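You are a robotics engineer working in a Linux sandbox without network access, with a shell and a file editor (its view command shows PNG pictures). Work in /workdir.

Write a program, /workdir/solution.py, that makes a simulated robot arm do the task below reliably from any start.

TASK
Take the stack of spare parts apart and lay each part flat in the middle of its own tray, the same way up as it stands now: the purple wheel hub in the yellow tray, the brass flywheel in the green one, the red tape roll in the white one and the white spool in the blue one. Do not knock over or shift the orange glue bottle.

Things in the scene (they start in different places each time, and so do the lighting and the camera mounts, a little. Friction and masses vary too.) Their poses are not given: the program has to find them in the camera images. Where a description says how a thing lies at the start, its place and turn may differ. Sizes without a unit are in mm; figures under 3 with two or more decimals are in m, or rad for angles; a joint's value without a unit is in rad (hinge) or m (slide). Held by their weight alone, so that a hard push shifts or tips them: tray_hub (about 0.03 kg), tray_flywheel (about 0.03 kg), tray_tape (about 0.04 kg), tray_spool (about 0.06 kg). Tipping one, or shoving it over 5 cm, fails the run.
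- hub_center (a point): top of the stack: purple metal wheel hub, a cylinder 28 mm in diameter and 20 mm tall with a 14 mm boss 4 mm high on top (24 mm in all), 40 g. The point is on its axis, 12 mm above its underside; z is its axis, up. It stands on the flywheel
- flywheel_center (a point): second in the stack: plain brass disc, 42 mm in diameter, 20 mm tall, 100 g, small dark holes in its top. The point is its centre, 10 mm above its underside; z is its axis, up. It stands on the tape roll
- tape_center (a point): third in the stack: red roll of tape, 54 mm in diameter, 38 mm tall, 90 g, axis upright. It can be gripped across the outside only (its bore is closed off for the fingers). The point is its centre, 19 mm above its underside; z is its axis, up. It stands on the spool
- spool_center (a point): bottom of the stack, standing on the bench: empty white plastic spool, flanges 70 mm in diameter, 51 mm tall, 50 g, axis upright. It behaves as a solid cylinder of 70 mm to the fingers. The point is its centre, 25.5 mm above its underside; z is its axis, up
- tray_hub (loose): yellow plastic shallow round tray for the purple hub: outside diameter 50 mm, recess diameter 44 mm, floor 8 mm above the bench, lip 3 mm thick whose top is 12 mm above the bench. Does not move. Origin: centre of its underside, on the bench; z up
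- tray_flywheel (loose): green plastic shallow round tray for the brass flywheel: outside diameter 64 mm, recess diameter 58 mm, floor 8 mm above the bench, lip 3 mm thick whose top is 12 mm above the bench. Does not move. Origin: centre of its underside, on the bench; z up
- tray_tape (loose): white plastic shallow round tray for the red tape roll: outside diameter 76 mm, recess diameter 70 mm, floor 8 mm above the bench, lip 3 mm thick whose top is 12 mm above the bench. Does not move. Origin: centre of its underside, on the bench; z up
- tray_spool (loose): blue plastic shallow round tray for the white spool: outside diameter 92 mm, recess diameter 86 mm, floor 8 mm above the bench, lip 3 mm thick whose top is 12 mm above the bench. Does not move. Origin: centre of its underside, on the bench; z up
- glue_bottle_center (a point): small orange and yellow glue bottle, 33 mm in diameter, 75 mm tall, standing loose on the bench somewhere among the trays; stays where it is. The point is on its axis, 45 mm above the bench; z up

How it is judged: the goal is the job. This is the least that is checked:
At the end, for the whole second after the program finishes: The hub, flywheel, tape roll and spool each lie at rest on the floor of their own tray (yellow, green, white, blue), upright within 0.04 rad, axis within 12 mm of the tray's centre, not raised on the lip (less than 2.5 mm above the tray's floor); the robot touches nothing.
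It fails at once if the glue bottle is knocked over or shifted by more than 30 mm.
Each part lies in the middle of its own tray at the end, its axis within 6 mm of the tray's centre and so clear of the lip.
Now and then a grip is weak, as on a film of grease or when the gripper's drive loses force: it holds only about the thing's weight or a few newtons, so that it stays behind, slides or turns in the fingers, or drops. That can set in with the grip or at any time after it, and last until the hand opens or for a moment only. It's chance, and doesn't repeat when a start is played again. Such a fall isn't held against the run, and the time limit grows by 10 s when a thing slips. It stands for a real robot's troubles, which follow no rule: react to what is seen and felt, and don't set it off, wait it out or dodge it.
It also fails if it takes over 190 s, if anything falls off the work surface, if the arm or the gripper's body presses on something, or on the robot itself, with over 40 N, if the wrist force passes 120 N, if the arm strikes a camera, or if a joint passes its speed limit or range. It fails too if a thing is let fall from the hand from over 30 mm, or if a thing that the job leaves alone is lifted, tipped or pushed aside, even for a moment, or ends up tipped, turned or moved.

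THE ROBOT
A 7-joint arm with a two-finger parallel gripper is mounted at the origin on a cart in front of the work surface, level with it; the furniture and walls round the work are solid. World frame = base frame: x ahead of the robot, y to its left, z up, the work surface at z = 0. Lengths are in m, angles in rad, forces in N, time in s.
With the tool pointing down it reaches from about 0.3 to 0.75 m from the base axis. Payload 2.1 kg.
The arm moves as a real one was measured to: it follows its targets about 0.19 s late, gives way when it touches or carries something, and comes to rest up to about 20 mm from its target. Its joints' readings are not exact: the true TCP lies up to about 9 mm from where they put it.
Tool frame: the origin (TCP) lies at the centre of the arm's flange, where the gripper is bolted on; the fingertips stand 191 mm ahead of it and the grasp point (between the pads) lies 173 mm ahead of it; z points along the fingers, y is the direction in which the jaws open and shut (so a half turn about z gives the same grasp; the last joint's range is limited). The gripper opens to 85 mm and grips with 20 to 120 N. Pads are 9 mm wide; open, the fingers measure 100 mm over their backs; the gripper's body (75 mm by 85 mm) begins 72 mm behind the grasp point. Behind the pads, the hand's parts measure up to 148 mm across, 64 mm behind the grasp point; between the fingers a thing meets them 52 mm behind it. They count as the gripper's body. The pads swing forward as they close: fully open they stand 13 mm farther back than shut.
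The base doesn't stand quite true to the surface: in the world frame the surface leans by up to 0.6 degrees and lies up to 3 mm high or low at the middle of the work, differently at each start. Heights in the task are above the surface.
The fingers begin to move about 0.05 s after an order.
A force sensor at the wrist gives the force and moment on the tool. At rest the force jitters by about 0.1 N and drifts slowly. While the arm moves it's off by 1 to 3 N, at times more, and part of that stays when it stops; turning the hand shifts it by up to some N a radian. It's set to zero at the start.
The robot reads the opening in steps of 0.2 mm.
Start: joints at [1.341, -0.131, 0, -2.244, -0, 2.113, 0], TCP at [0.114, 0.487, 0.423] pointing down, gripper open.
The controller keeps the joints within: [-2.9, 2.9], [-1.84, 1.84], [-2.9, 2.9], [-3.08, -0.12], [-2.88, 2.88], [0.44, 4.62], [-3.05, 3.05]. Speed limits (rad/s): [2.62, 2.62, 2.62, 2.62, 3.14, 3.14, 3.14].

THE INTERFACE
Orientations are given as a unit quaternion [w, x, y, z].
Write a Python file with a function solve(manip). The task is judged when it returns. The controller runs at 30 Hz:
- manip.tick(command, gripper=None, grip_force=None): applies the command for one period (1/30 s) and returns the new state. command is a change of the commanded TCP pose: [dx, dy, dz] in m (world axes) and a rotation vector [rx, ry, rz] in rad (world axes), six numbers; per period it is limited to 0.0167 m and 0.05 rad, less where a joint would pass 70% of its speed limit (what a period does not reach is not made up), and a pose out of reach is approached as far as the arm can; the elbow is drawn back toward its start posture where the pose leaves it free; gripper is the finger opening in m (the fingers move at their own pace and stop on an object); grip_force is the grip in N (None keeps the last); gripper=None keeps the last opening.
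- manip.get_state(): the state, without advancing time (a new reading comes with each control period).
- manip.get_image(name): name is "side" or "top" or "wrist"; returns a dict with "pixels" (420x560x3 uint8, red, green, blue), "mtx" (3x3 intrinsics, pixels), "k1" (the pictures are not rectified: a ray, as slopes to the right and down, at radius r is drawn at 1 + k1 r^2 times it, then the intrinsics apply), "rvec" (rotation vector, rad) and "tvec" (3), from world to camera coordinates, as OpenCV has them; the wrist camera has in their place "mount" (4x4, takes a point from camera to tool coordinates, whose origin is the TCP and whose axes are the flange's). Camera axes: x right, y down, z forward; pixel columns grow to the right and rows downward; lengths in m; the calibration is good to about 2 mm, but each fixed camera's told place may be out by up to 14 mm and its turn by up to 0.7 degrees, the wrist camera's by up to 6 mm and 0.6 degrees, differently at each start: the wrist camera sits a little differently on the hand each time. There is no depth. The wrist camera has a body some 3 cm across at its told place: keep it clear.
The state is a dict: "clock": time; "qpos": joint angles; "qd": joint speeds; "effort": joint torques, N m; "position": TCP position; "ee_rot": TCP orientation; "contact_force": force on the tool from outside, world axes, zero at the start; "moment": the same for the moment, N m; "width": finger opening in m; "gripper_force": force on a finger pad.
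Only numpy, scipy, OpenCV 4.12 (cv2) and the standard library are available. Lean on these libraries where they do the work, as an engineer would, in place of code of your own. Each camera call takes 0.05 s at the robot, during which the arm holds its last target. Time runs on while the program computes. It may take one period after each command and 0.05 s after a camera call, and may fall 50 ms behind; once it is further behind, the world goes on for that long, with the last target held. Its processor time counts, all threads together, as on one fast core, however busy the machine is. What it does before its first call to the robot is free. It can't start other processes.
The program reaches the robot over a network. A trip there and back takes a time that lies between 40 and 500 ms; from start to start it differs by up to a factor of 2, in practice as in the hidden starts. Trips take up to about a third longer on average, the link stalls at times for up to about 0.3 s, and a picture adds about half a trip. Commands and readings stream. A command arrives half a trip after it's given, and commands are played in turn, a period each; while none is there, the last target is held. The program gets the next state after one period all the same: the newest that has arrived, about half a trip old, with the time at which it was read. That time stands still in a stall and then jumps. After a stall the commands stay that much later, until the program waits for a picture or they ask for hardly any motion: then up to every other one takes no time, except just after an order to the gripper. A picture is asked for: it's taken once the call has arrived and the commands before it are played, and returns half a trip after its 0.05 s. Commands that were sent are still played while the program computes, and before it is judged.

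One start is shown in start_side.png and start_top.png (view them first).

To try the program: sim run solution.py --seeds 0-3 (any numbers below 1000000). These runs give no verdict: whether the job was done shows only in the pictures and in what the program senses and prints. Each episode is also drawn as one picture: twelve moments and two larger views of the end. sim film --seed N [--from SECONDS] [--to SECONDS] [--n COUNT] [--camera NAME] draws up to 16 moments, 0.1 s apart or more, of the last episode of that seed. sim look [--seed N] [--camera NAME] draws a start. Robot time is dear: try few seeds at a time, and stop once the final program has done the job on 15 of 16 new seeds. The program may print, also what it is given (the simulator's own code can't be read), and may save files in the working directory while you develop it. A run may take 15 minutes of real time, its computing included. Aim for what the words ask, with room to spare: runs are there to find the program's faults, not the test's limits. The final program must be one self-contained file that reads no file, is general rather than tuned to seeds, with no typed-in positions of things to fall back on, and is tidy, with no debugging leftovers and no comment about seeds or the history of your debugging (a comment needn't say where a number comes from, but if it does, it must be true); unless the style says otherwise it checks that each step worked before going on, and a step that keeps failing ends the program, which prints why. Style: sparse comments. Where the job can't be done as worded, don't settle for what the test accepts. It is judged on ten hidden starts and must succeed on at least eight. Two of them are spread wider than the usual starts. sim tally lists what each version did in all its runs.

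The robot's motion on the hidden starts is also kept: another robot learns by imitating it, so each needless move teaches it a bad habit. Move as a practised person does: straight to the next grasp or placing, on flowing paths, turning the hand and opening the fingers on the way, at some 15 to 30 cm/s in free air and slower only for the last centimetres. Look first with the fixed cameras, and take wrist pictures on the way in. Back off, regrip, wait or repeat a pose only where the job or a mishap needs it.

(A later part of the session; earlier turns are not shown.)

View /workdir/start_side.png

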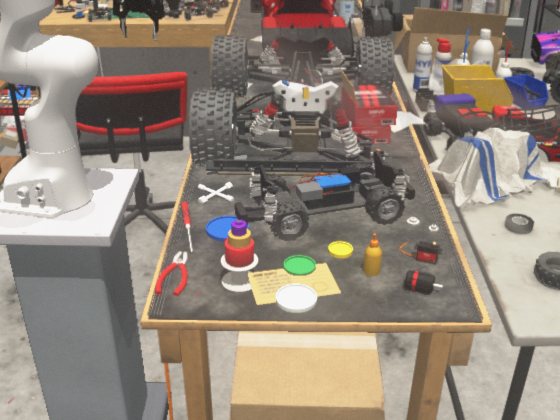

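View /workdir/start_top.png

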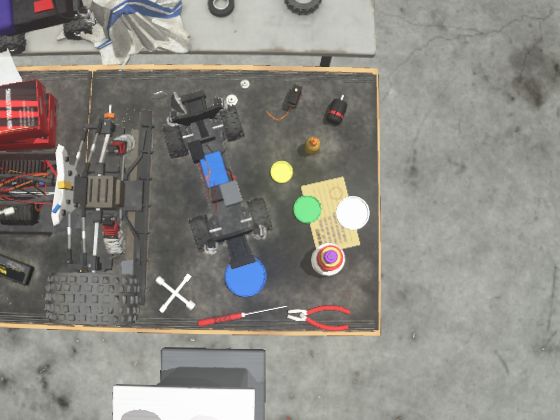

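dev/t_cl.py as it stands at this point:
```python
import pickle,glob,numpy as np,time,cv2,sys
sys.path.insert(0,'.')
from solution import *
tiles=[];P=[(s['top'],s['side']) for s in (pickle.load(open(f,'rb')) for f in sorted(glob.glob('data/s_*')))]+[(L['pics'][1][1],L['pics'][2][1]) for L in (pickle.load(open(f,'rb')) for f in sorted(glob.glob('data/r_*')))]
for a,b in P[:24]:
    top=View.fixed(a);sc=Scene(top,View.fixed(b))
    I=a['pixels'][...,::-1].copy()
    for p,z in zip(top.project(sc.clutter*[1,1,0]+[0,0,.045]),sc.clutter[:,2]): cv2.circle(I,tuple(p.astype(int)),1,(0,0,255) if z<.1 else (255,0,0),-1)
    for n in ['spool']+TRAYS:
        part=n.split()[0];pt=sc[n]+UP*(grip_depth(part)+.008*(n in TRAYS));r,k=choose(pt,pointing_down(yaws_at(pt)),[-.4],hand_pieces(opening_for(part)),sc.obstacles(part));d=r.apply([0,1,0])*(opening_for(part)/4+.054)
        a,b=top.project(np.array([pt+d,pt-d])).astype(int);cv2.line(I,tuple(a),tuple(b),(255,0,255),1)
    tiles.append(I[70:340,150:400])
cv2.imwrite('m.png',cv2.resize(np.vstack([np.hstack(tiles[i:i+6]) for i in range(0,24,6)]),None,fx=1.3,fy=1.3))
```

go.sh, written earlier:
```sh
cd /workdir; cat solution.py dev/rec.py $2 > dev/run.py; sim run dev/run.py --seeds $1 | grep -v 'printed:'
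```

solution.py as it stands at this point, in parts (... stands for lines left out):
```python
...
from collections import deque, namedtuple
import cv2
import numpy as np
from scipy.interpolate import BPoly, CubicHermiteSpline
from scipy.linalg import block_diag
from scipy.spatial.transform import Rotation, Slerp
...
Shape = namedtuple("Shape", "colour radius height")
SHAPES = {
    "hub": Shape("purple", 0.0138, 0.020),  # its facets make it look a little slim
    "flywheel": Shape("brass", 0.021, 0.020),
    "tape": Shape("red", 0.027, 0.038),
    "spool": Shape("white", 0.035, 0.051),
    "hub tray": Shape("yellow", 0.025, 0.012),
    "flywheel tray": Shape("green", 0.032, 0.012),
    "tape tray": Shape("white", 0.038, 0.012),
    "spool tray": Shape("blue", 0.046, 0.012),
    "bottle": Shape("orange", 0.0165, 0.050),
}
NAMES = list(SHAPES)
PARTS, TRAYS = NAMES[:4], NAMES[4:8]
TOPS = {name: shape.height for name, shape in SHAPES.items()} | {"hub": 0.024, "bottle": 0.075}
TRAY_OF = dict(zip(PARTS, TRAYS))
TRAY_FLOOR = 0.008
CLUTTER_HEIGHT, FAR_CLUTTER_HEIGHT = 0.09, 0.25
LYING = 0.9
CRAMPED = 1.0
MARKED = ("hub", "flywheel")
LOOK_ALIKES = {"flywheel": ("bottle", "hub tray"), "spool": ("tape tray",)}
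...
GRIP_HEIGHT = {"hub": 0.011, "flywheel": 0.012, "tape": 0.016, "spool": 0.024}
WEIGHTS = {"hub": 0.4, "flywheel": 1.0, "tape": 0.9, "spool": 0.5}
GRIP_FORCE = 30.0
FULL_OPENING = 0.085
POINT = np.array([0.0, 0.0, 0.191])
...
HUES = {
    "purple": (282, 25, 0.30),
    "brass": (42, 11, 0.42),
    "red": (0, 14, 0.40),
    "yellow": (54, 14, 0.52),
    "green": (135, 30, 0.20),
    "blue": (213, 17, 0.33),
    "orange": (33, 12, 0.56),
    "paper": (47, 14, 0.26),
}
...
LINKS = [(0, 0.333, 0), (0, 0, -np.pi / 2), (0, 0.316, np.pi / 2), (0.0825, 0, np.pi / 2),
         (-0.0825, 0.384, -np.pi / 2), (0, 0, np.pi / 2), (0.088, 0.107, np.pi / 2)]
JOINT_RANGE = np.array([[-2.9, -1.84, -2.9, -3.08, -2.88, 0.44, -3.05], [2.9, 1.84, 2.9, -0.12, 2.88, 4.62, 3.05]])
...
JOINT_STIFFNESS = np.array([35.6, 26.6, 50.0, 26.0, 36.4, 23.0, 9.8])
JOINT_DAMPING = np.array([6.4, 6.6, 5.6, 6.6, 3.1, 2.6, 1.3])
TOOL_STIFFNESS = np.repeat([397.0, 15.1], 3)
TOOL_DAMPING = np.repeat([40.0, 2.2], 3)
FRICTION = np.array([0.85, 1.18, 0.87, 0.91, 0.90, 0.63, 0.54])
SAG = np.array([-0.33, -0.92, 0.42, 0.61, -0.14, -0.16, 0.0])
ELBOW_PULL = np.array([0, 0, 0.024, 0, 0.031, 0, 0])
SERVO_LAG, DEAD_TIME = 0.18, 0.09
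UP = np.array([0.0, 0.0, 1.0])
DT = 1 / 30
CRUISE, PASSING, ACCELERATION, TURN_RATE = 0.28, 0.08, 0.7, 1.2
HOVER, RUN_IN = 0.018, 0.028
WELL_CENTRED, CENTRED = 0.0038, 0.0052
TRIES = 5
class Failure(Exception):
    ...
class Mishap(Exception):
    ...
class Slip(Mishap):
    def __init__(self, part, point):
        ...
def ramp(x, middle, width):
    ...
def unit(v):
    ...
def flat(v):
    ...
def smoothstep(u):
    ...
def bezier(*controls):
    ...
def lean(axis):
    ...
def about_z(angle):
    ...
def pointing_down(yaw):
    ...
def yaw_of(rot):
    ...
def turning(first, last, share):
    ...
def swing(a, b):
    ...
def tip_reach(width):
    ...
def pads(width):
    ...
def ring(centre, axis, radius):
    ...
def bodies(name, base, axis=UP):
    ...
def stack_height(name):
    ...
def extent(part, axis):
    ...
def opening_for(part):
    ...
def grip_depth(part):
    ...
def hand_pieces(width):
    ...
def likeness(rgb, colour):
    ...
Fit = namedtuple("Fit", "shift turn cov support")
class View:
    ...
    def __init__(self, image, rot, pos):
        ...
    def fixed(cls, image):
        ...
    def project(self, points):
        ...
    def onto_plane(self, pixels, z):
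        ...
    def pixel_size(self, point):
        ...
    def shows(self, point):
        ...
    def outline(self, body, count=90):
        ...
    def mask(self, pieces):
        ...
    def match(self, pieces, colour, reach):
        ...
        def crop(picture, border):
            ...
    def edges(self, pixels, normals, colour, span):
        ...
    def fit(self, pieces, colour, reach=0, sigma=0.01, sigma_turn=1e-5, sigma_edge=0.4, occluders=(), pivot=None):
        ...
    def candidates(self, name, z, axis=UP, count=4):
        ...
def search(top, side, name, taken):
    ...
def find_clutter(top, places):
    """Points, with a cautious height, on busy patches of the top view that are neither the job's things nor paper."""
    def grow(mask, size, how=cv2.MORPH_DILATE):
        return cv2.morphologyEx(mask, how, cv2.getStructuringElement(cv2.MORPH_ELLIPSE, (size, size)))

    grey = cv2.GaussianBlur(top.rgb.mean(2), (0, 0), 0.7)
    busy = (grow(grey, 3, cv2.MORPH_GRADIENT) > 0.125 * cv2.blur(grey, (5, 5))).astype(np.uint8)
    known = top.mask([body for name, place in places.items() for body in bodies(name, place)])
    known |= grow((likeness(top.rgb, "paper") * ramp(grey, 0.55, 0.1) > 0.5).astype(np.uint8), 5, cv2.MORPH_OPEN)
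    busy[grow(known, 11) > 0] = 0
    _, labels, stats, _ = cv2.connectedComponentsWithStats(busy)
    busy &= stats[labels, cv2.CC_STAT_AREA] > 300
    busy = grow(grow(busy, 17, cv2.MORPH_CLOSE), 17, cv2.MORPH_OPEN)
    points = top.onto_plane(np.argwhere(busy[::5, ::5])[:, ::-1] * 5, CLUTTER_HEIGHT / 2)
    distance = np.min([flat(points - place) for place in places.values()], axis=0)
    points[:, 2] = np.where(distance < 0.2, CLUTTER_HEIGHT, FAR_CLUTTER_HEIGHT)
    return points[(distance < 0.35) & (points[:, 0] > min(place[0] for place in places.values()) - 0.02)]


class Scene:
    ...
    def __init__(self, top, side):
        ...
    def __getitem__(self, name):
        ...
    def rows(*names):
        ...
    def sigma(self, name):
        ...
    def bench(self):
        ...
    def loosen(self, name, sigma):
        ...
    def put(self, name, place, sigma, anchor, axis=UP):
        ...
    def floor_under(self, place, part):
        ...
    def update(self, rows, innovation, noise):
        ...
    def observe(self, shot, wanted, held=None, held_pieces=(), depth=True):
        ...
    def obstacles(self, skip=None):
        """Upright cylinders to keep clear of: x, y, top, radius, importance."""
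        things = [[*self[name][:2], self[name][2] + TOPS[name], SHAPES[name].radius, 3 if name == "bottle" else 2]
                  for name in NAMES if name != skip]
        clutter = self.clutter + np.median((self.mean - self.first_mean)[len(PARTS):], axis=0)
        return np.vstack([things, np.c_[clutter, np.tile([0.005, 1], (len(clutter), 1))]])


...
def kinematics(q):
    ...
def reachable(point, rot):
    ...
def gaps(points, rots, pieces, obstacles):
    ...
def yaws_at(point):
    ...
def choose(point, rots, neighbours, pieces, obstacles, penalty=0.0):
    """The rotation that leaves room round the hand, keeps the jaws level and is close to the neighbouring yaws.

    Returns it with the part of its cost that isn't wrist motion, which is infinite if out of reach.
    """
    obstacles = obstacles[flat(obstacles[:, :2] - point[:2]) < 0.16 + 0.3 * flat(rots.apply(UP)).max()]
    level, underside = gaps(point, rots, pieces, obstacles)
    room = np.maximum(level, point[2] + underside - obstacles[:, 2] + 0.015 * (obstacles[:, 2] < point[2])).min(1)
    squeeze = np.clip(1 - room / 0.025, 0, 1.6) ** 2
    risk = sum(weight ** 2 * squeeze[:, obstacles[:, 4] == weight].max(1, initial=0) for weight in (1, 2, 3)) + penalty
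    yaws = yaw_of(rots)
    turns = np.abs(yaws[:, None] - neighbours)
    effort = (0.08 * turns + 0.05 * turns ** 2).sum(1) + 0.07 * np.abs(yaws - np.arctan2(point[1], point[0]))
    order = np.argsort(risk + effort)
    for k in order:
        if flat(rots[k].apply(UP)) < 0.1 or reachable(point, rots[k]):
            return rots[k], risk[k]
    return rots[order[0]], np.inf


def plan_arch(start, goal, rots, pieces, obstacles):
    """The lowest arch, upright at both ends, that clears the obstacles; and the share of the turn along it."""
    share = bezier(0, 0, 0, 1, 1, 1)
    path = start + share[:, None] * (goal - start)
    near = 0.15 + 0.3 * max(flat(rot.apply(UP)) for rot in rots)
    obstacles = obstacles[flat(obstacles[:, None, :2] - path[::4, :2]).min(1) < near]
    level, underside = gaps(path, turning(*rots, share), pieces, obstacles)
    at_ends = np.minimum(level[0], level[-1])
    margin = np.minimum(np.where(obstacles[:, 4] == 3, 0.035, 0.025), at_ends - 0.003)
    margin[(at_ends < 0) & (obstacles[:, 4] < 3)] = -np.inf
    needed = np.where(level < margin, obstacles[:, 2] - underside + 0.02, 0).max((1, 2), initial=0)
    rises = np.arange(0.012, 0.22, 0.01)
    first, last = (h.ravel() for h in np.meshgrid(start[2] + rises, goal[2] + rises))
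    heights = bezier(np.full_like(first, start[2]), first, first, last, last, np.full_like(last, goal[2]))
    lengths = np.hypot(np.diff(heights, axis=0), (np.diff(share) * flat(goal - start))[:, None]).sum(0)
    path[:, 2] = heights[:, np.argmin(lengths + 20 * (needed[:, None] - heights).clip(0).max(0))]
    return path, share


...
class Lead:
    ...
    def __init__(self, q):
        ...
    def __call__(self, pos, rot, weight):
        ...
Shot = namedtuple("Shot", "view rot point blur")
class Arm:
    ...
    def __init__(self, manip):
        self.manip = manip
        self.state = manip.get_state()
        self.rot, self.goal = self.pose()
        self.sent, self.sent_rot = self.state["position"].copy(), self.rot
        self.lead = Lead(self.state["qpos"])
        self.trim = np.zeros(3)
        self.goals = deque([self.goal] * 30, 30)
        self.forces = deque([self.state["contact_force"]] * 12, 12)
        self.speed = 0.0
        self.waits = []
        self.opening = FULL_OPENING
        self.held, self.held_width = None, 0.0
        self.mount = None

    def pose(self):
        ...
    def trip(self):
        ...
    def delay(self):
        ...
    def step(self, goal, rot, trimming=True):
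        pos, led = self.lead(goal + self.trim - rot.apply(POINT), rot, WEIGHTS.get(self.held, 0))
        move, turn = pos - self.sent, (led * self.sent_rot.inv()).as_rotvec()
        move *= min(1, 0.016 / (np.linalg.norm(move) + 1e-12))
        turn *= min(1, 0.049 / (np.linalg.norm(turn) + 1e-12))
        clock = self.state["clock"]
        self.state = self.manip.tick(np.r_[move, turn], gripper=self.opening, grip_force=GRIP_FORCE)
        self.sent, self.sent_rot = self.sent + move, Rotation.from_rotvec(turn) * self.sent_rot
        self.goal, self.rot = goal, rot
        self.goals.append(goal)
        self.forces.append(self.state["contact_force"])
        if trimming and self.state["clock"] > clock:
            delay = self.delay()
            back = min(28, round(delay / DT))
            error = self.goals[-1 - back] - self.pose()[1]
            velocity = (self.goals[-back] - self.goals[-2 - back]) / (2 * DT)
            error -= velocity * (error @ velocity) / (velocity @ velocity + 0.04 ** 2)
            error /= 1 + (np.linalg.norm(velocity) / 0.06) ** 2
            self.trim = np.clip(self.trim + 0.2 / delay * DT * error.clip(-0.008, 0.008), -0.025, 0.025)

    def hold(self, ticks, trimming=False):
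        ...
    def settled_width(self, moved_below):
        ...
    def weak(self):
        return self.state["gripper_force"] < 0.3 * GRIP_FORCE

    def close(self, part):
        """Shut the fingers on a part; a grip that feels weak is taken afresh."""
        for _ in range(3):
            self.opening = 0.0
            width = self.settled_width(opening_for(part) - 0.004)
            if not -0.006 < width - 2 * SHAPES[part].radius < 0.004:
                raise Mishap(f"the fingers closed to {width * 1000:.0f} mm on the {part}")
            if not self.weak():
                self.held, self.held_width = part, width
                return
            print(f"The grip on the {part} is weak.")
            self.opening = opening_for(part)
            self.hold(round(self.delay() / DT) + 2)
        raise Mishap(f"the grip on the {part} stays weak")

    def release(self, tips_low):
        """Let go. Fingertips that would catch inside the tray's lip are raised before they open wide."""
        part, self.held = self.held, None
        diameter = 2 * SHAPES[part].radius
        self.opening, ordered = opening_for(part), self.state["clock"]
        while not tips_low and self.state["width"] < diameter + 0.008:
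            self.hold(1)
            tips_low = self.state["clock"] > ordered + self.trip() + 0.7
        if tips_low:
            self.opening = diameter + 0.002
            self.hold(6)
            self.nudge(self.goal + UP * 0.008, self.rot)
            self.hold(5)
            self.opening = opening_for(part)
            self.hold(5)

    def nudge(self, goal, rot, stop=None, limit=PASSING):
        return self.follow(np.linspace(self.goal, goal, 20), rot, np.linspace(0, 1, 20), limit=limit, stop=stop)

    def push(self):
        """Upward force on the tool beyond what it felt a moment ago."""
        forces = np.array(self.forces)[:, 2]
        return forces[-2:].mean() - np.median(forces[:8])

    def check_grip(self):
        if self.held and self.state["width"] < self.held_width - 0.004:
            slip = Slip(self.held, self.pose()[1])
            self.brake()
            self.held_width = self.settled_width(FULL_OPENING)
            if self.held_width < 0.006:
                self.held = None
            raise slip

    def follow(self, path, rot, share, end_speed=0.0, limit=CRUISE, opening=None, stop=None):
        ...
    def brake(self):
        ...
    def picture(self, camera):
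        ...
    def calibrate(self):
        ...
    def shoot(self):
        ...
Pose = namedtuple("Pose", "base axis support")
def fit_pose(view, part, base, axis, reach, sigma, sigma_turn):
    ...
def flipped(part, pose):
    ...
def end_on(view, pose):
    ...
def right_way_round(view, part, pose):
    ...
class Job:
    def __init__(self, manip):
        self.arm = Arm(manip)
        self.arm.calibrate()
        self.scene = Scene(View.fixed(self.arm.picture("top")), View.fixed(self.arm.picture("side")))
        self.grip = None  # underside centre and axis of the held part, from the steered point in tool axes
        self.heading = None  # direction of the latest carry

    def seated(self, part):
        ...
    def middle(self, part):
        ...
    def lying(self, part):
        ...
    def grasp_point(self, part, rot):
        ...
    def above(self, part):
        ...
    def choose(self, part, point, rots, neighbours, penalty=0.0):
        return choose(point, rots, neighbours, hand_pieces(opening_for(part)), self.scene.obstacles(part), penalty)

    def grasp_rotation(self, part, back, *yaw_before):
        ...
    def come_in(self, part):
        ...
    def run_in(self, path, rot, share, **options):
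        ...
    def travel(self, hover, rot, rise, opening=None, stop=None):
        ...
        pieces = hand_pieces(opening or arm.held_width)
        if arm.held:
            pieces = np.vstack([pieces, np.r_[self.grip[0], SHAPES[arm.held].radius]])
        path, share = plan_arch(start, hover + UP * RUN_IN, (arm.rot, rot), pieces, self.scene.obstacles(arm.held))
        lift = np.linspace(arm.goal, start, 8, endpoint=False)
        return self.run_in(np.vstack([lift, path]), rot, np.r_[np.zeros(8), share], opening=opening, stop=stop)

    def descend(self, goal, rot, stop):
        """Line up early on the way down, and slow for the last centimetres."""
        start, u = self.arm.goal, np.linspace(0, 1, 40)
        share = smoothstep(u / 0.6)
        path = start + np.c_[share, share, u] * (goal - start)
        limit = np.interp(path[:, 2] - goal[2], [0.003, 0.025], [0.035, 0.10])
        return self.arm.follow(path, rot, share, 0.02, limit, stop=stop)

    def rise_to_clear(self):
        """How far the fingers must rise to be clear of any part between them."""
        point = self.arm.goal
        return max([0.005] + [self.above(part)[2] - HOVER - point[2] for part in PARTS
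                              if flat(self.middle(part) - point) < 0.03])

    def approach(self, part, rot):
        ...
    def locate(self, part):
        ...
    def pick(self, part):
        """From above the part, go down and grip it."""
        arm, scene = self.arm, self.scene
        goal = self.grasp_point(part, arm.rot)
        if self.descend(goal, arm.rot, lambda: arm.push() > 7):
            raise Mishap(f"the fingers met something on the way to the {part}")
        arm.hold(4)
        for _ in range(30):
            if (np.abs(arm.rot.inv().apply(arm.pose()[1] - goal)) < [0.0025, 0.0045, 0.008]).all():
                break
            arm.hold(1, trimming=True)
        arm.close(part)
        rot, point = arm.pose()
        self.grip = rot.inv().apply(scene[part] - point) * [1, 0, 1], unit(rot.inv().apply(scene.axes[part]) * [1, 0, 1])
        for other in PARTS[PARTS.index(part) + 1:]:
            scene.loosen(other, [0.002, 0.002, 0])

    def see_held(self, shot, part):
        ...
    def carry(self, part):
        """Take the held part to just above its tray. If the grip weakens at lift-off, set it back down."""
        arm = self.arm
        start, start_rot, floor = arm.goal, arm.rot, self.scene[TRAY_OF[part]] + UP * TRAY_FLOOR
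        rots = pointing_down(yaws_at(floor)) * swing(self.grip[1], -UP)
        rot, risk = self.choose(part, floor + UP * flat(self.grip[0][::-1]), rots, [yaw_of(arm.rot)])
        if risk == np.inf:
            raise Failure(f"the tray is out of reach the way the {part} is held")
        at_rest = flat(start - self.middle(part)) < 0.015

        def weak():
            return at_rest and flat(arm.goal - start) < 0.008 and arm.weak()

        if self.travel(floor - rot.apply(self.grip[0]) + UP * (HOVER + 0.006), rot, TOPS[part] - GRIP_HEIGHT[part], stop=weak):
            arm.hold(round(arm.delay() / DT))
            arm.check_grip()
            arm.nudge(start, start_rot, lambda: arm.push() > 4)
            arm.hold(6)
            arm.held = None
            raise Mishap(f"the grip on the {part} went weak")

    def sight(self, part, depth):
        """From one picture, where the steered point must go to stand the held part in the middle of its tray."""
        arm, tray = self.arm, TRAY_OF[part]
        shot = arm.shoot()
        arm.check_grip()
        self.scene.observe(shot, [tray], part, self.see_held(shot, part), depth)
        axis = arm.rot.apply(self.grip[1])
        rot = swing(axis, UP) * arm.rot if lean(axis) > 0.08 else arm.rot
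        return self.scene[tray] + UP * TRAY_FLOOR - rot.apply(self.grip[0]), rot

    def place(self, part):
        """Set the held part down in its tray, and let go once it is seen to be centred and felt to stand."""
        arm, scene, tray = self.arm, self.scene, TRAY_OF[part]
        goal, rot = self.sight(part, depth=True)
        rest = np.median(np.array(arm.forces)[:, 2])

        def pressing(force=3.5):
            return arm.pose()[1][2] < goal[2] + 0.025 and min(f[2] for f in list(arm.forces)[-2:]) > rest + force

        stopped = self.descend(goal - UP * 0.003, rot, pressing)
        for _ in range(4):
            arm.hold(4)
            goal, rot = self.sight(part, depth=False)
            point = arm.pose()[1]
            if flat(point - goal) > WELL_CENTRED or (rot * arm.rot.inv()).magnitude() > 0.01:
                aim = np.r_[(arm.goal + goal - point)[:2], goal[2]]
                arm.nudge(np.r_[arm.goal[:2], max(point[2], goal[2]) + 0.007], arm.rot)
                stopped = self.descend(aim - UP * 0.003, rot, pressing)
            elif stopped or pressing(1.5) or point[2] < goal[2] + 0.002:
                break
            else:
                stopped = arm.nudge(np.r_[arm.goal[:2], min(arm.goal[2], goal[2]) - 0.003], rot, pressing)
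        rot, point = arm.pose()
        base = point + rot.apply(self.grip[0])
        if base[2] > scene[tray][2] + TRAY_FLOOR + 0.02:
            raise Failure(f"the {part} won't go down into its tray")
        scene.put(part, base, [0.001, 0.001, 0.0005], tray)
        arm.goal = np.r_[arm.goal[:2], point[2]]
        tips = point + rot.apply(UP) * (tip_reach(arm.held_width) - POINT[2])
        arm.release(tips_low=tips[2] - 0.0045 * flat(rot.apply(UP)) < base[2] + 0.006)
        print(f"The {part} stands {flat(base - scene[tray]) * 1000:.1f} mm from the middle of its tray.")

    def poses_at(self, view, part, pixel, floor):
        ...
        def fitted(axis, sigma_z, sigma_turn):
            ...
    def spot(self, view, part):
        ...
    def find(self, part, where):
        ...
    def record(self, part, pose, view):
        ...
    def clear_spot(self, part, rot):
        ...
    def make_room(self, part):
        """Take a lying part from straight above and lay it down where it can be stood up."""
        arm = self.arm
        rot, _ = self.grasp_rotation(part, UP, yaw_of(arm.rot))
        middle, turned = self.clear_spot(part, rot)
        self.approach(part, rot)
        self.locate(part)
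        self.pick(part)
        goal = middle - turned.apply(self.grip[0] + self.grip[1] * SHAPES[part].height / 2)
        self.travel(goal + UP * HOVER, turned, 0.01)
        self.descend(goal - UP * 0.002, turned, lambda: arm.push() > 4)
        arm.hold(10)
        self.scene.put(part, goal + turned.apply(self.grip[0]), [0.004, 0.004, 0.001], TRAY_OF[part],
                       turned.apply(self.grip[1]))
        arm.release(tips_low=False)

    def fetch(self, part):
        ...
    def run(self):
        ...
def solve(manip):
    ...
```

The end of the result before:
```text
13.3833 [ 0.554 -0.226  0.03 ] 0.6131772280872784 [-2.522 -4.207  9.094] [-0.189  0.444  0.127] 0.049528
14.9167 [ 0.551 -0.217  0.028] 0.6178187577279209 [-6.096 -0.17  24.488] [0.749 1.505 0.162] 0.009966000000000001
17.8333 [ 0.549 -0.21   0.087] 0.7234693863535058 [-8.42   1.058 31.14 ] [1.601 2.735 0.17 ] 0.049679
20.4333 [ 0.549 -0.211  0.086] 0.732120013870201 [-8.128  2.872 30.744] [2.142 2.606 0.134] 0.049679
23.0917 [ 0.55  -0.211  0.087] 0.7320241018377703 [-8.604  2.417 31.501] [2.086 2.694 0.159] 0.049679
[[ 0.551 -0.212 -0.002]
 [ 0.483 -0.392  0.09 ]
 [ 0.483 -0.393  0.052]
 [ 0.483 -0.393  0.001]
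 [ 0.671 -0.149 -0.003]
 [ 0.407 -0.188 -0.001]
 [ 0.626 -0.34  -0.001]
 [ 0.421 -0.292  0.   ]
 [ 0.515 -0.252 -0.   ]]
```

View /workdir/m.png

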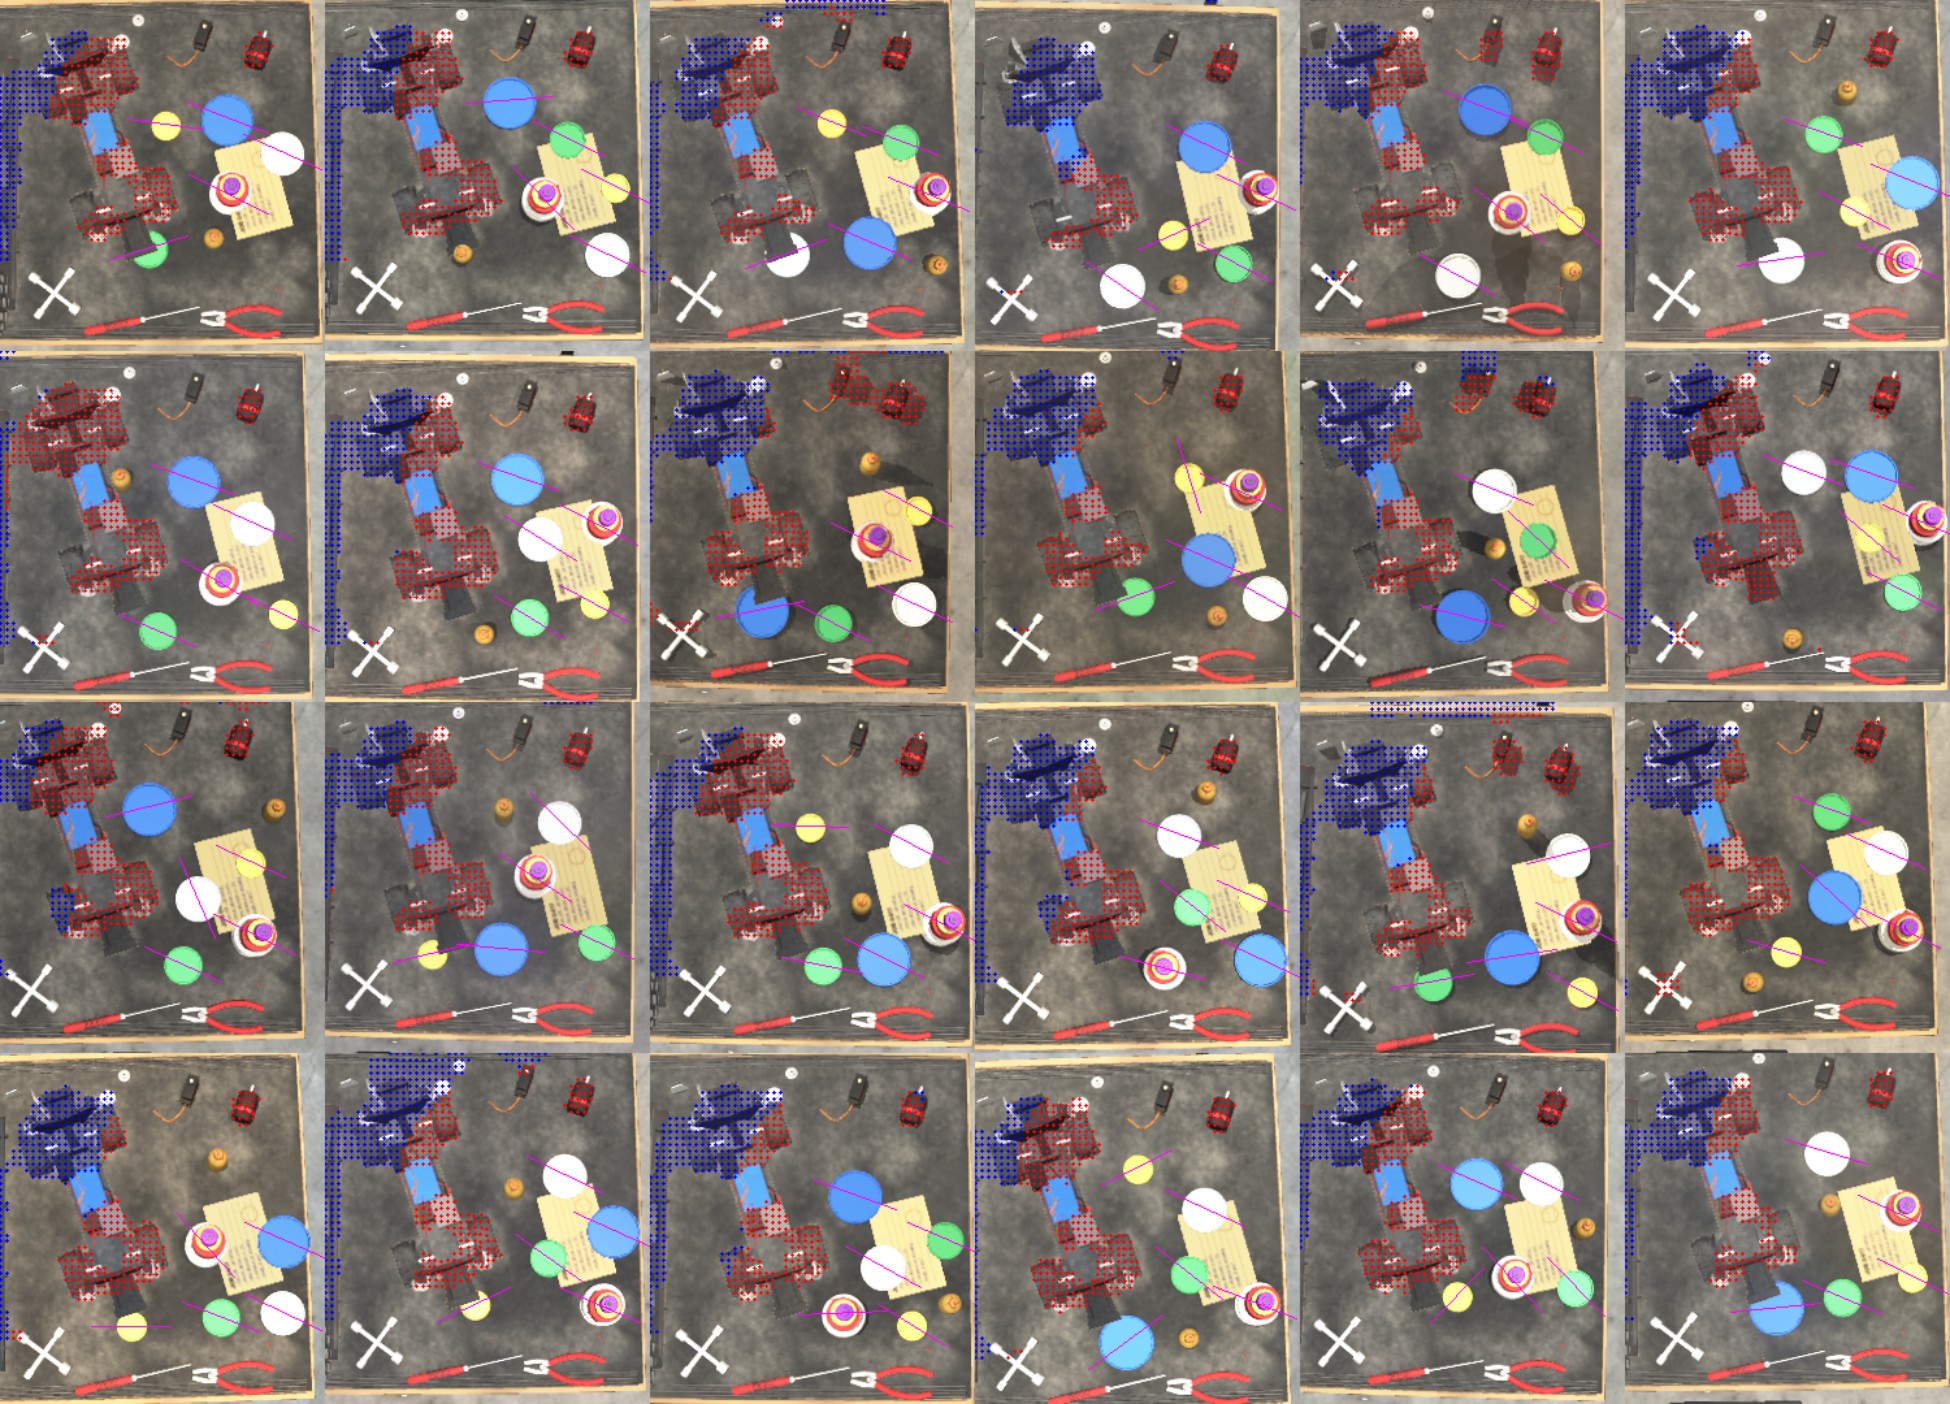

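```bash
cd /workdir; python3 - <<'E'
s=open('solution.py').read()
def rep(a,b,n=1):
    global s
    assert s.count(a)>=1,a
    s=s.replace(a,b)
def between(a,b,new):
    global s
    i=s.index(a);j=s.index(b,i);s=s[:i]+new+s[j:]
between("    busy = (grow(grey, 3","    points = top.onto_plane",'''    contrast = grow(grey, 3, cv2.MORPH_GRADIENT) / cv2.blur(grey, (5, 5)).clip(0.05)
    known = top.mask([body for name, place in places.items() for body in bodies(name, place)])
    known |= grow((likeness(top.rgb, "paper") * ramp(grey, 0.55, 0.1) > 0.5).astype(np.uint8), 5, cv2.MORPH_OPEN)
    region = 1 - grow(known, 11)
    for least, area in ((0.125, 300), (0.09, 40)):  # strong edges, then faint ones beside them
        busy = region * (contrast > least)
        _, labels, stats, _ = cv2.connectedComponentsWithStats(busy)
        busy &= stats[labels, cv2.CC_STAT_AREA] > area
        busy = grow(grow(busy, 17, cv2.MORPH_CLOSE), 17, cv2.MORPH_OPEN)
        region &= grow(busy, 35)
''')
rep("np.tile([0.005, 1]","np.tile([0.008, 1]")
rep("3 if name == \"bottle\" else 2]","4 if name == \"bottle\" else 2]")
rep("np.clip(1 - room / 0.025, 0, 1.6) ** 2","np.clip(1 - room / 0.022, 0, 2.2) ** 2")
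rep("sum(weight ** 2 * squeeze[:, obstacles[:, 4] == weight].max(1, initial=0) for weight in (1, 2, 3)) + penalty","sum(weight * squeeze[:, obstacles[:, 4] == weight].max(1, initial=0) for weight in (1, 2, 4)) + penalty")
rep('''    margin = np.minimum(np.where(obstacles[:, 4] == 3, 0.035, 0.025), at_ends - 0.003)
    margin[(at_ends < 0) & (obstacles[:, 4] < 3)] = -np.inf
''','''    margin = np.minimum(0.017 + 0.0045 * obstacles[:, 4], at_ends - 0.003)
    margin[(at_ends < 0) & (obstacles[:, 4] < 4)] = -np.inf
''')
rep('''        return choose(point, rots, neighbours, hand_pieces''','''        for place, yaw in self.blocked:
            penalty = penalty + 8 * (flat(place - point) < 0.03) * np.exp(-(np.sin(yaw_of(rots) - yaw) / 0.45) ** 2)
        return choose(point, rots, neighbours, hand_pieces''')
rep("        self.heading = None  #","        self.blocked = []  # points and yaws at which the hand met something\n        self.heading = None  #")
between("    def descend(","    def rise_to_clear",'''    def descend(self, goal, rot, touch=7.0):
        """Line up early on the way down, and slow for the last centimetres; returns True if stopped by a touch."""
        arm, u = self.arm, np.linspace(0, 1, 40)
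        share = smoothstep(u / 0.6)
        path = arm.goal + np.c_[share, share, u] * (goal - arm.goal)
        limit = np.interp(path[:, 2] - goal[2], [0.003, 0.025], [0.035, 0.10])
        rest = arm.resting_force()
        if not arm.follow(path, rot, share, 0.02, limit,
                          stop=lambda: arm.force() - rest > (touch if arm.pose()[1][2] < goal[2] + 0.025 else 7)):
            return False
        arm.yield_to_touch(-0.002)
        return True

    def give_way(self, what):
        self.blocked.append((self.arm.goal, yaw_of(self.arm.rot)))
        self.arm.yield_to_touch(0.005)
        raise Mishap(f"the hand met something on the way to the {what}")

''')
between("        if self.descend(goal, arm.rot, lambda","        arm.close(part)",'''        if self.descend(goal, arm.rot):
            self.give_way(part)
        arm.hold(4)
        for _ in range(30):
            if (np.abs(arm.rot.inv().apply(arm.pose()[1] - goal)) < [0.0025, 0.0045, 0.008]).all():
                break
            arm.hold(1, trimming=True)
        if np.linalg.norm(arm.pose()[1] - goal) > 0.01:
            self.give_way(part)
''')
between("    def push(","    def check_grip",'''    def resting_force(self):
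        return np.median(self.forces)

    def force(self):
        """Upward force on the tool, less single spikes."""
        return min(self.forces[-1], self.forces[-2])

    def yield_to_touch(self, gap):
        """Take the command back up to where the hand has stopped, plus a gap."""
        self.speed = 0.0
        self.step(np.r_[self.goal[:2], max(self.goal[2], self.pose()[1][2] + gap)], self.rot, trimming=False)

''')
rep('deque([self.state["contact_force"]] * 12, 12)','deque([self.state["contact_force"][2]] * 12, 12)')
rep('self.forces.append(self.state["contact_force"])','self.forces.append(self.state["contact_force"][2])')
rep("            self.brake()\n            self.held_width","            self.brake()\n            self.yield_to_touch(0.0)\n            self.held_width")
rep("< 0.3 * GRIP_FORCE","< 0.4 * GRIP_FORCE")
between("        def weak():","    def sight(",'''        def weak():
            return at_rest and flat(arm.goal - start) < 0.008 and arm.weak()

        hover = floor - rot.apply(self.grip[0]) + UP * (HOVER + 0.006)
        if self.travel(hover, rot, TOPS[part] - GRIP_HEIGHT[part], stop=weak):
            arm.nudge(start, start_rot)
            arm.hold(round(arm.delay() / DT))
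            arm.check_grip()
            arm.let_loose()
            arm.close(part)
            raise Mishap(f"the grip on the {part} went weak and was taken afresh")

''')
rep("If the grip weakens at lift-off, set it back down.","If the grip weakens at lift-off, set it back and regrip.")
rep('''            self.opening = opening_for(part)
            self.hold(round(self.delay() / DT) + 2)
        raise Mishap(f"the grip on the {part} stays weak")
''','''            self.let_loose()
        raise Mishap(f"the grip on the {part} stays weak")

    def let_loose(self):
        self.held, self.opening = None, min(FULL_OPENING, self.state["width"] + 0.022)
        self.hold(round(self.delay() / DT) + 2)
''')
rep("            width = self.settled_width(opening_for(part) - 0.004)","            width = self.settled_width(2 * SHAPES[part].radius + 0.011)")
between("        rest = np.median(np.array(arm.forces)","        rot, point = arm.pose()\n        base = point",'''        rest = arm.resting_force()
        touched = self.descend(goal - UP * 0.003, rot, 3.5)
        for _ in range(4):
            arm.hold(4)
            goal, rot = self.sight(part, depth=False)
            point = arm.pose()[1]
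            if touched and point[2] > goal[2] + 0.01:
                self.give_way(tray)
            elif flat(point - goal) > WELL_CENTRED or (rot * arm.rot.inv()).magnitude() > 0.01:
                aim = np.r_[(arm.goal + goal - point)[:2], goal[2] - 0.003]
                arm.nudge(np.r_[arm.goal[:2], max(point[2], goal[2]) + 0.007], arm.rot)
                touched = self.descend(aim, rot, 3.5)
            elif touched or arm.force() > rest + 1.5 or point[2] < goal[2] + 0.002:
                break
            else:
                touched = self.descend(np.r_[arm.goal[:2], min(arm.goal[2], goal[2]) - 0.003], rot, 3.5)
        else:
            raise Mishap(f"the {part} won't settle in the middle of its tray")
''')
between("        if base[2] > scene[tray][2] + TRAY_FLOOR + 0.02:","        scene.put(part, base","")
rep("self.descend(goal - UP * 0.002, turned, lambda: arm.push() > 4)","self.descend(goal - UP * 0.002, turned, 3.5)")
open('solution.py','w').write(s)
E
python3 dev/t_cl.py
cat > dev/tip.py <<'E'

# ---- lay parts on their side
_done=set(); _oc=Job.carry
def _carry(self, part):
    if part in _done or part not in TIP: return _oc(self, part)
    _done.add(part); arm=self.arm; sc=self.scene; obs=sc.obstacles(part); best=None
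    spots=np.mgrid[.45:.66:.02,-.36:-.18:.02].reshape(2,-1).T; room=(flat(spots[:,None]-obs[:,:2])-obs[:,3]).min(1)
    for xy in spots[np.argsort(-room)[:15]]:
        p=np.r_[xy,sc.bench()+.05]; r,k=self.choose(part,p,pointing_down(yaws_at(p))*Rotation.from_rotvec([0,-1.15,0]),[yaw_of(arm.rot)])
        if best is None or k<best[0]: best=k,p,r
    k,p,r=best; print('  [tip]',part,p.round(3),round(float(k),2))
    self.travel(p,r,.02); arm.hold(12); arm.opening=.085; arm.held=None; arm.hold(15); self.heading=-r.apply(UP)
    arm.nudge(arm.goal+UP*.08,r,limit=.2)
    raise Slip(part,p)
Job.carry=_carry
E
echo 'TIP=["hub","tape"]' | cat dev/tip.py - > dev/d2.py; bash dev/go.sh 14-15 dev/d2.py
```

View /workdir/m.png

```text
seed 14: ran (23.81 s, 1.65 s of it while the program computed)
  peaks (forces smoothed over 0.04 s; joint_speed as a share of its limit): {'wrist_N': 7.74, 'joint_speed': 0.47}
      [tip] hub [ 0.53  -0.24   0.052] 2.45
    At 11.2 s the hub slipped in the fingers.
    Stopped: there is no room to stand the hub up.
    log 2231082
seed 15: ran (41.77 s, 1.58 s of it while the program computed)
  peaks (forces smoothed over 0.04 s; joint_speed as a share of its limit): {'wrist_N': 31.28, 'joint_speed': 0.72}
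      [tip] hub [ 0.65  -0.34   0.051] 0.0
    At 11.0 s the hub slipped in the fingers.
    The hub has moved in the fingers.
    At 28.7 s the hub won't settle in the middle of its tray.
    The hub stands 1.8 mm from the middle of its tray.
    At 36.0 s the hand met something on the way to the flywheel.
    At 39.1 s the flywheel is not where it was.
    Stopped: the flywheel has landed upside down.
    log 2111967
seed 14 drawn, picture: /workdir/pics/film_39_14.png
seed 15 drawn, picture: /workdir/pics/film_39_15.png
2 run
```

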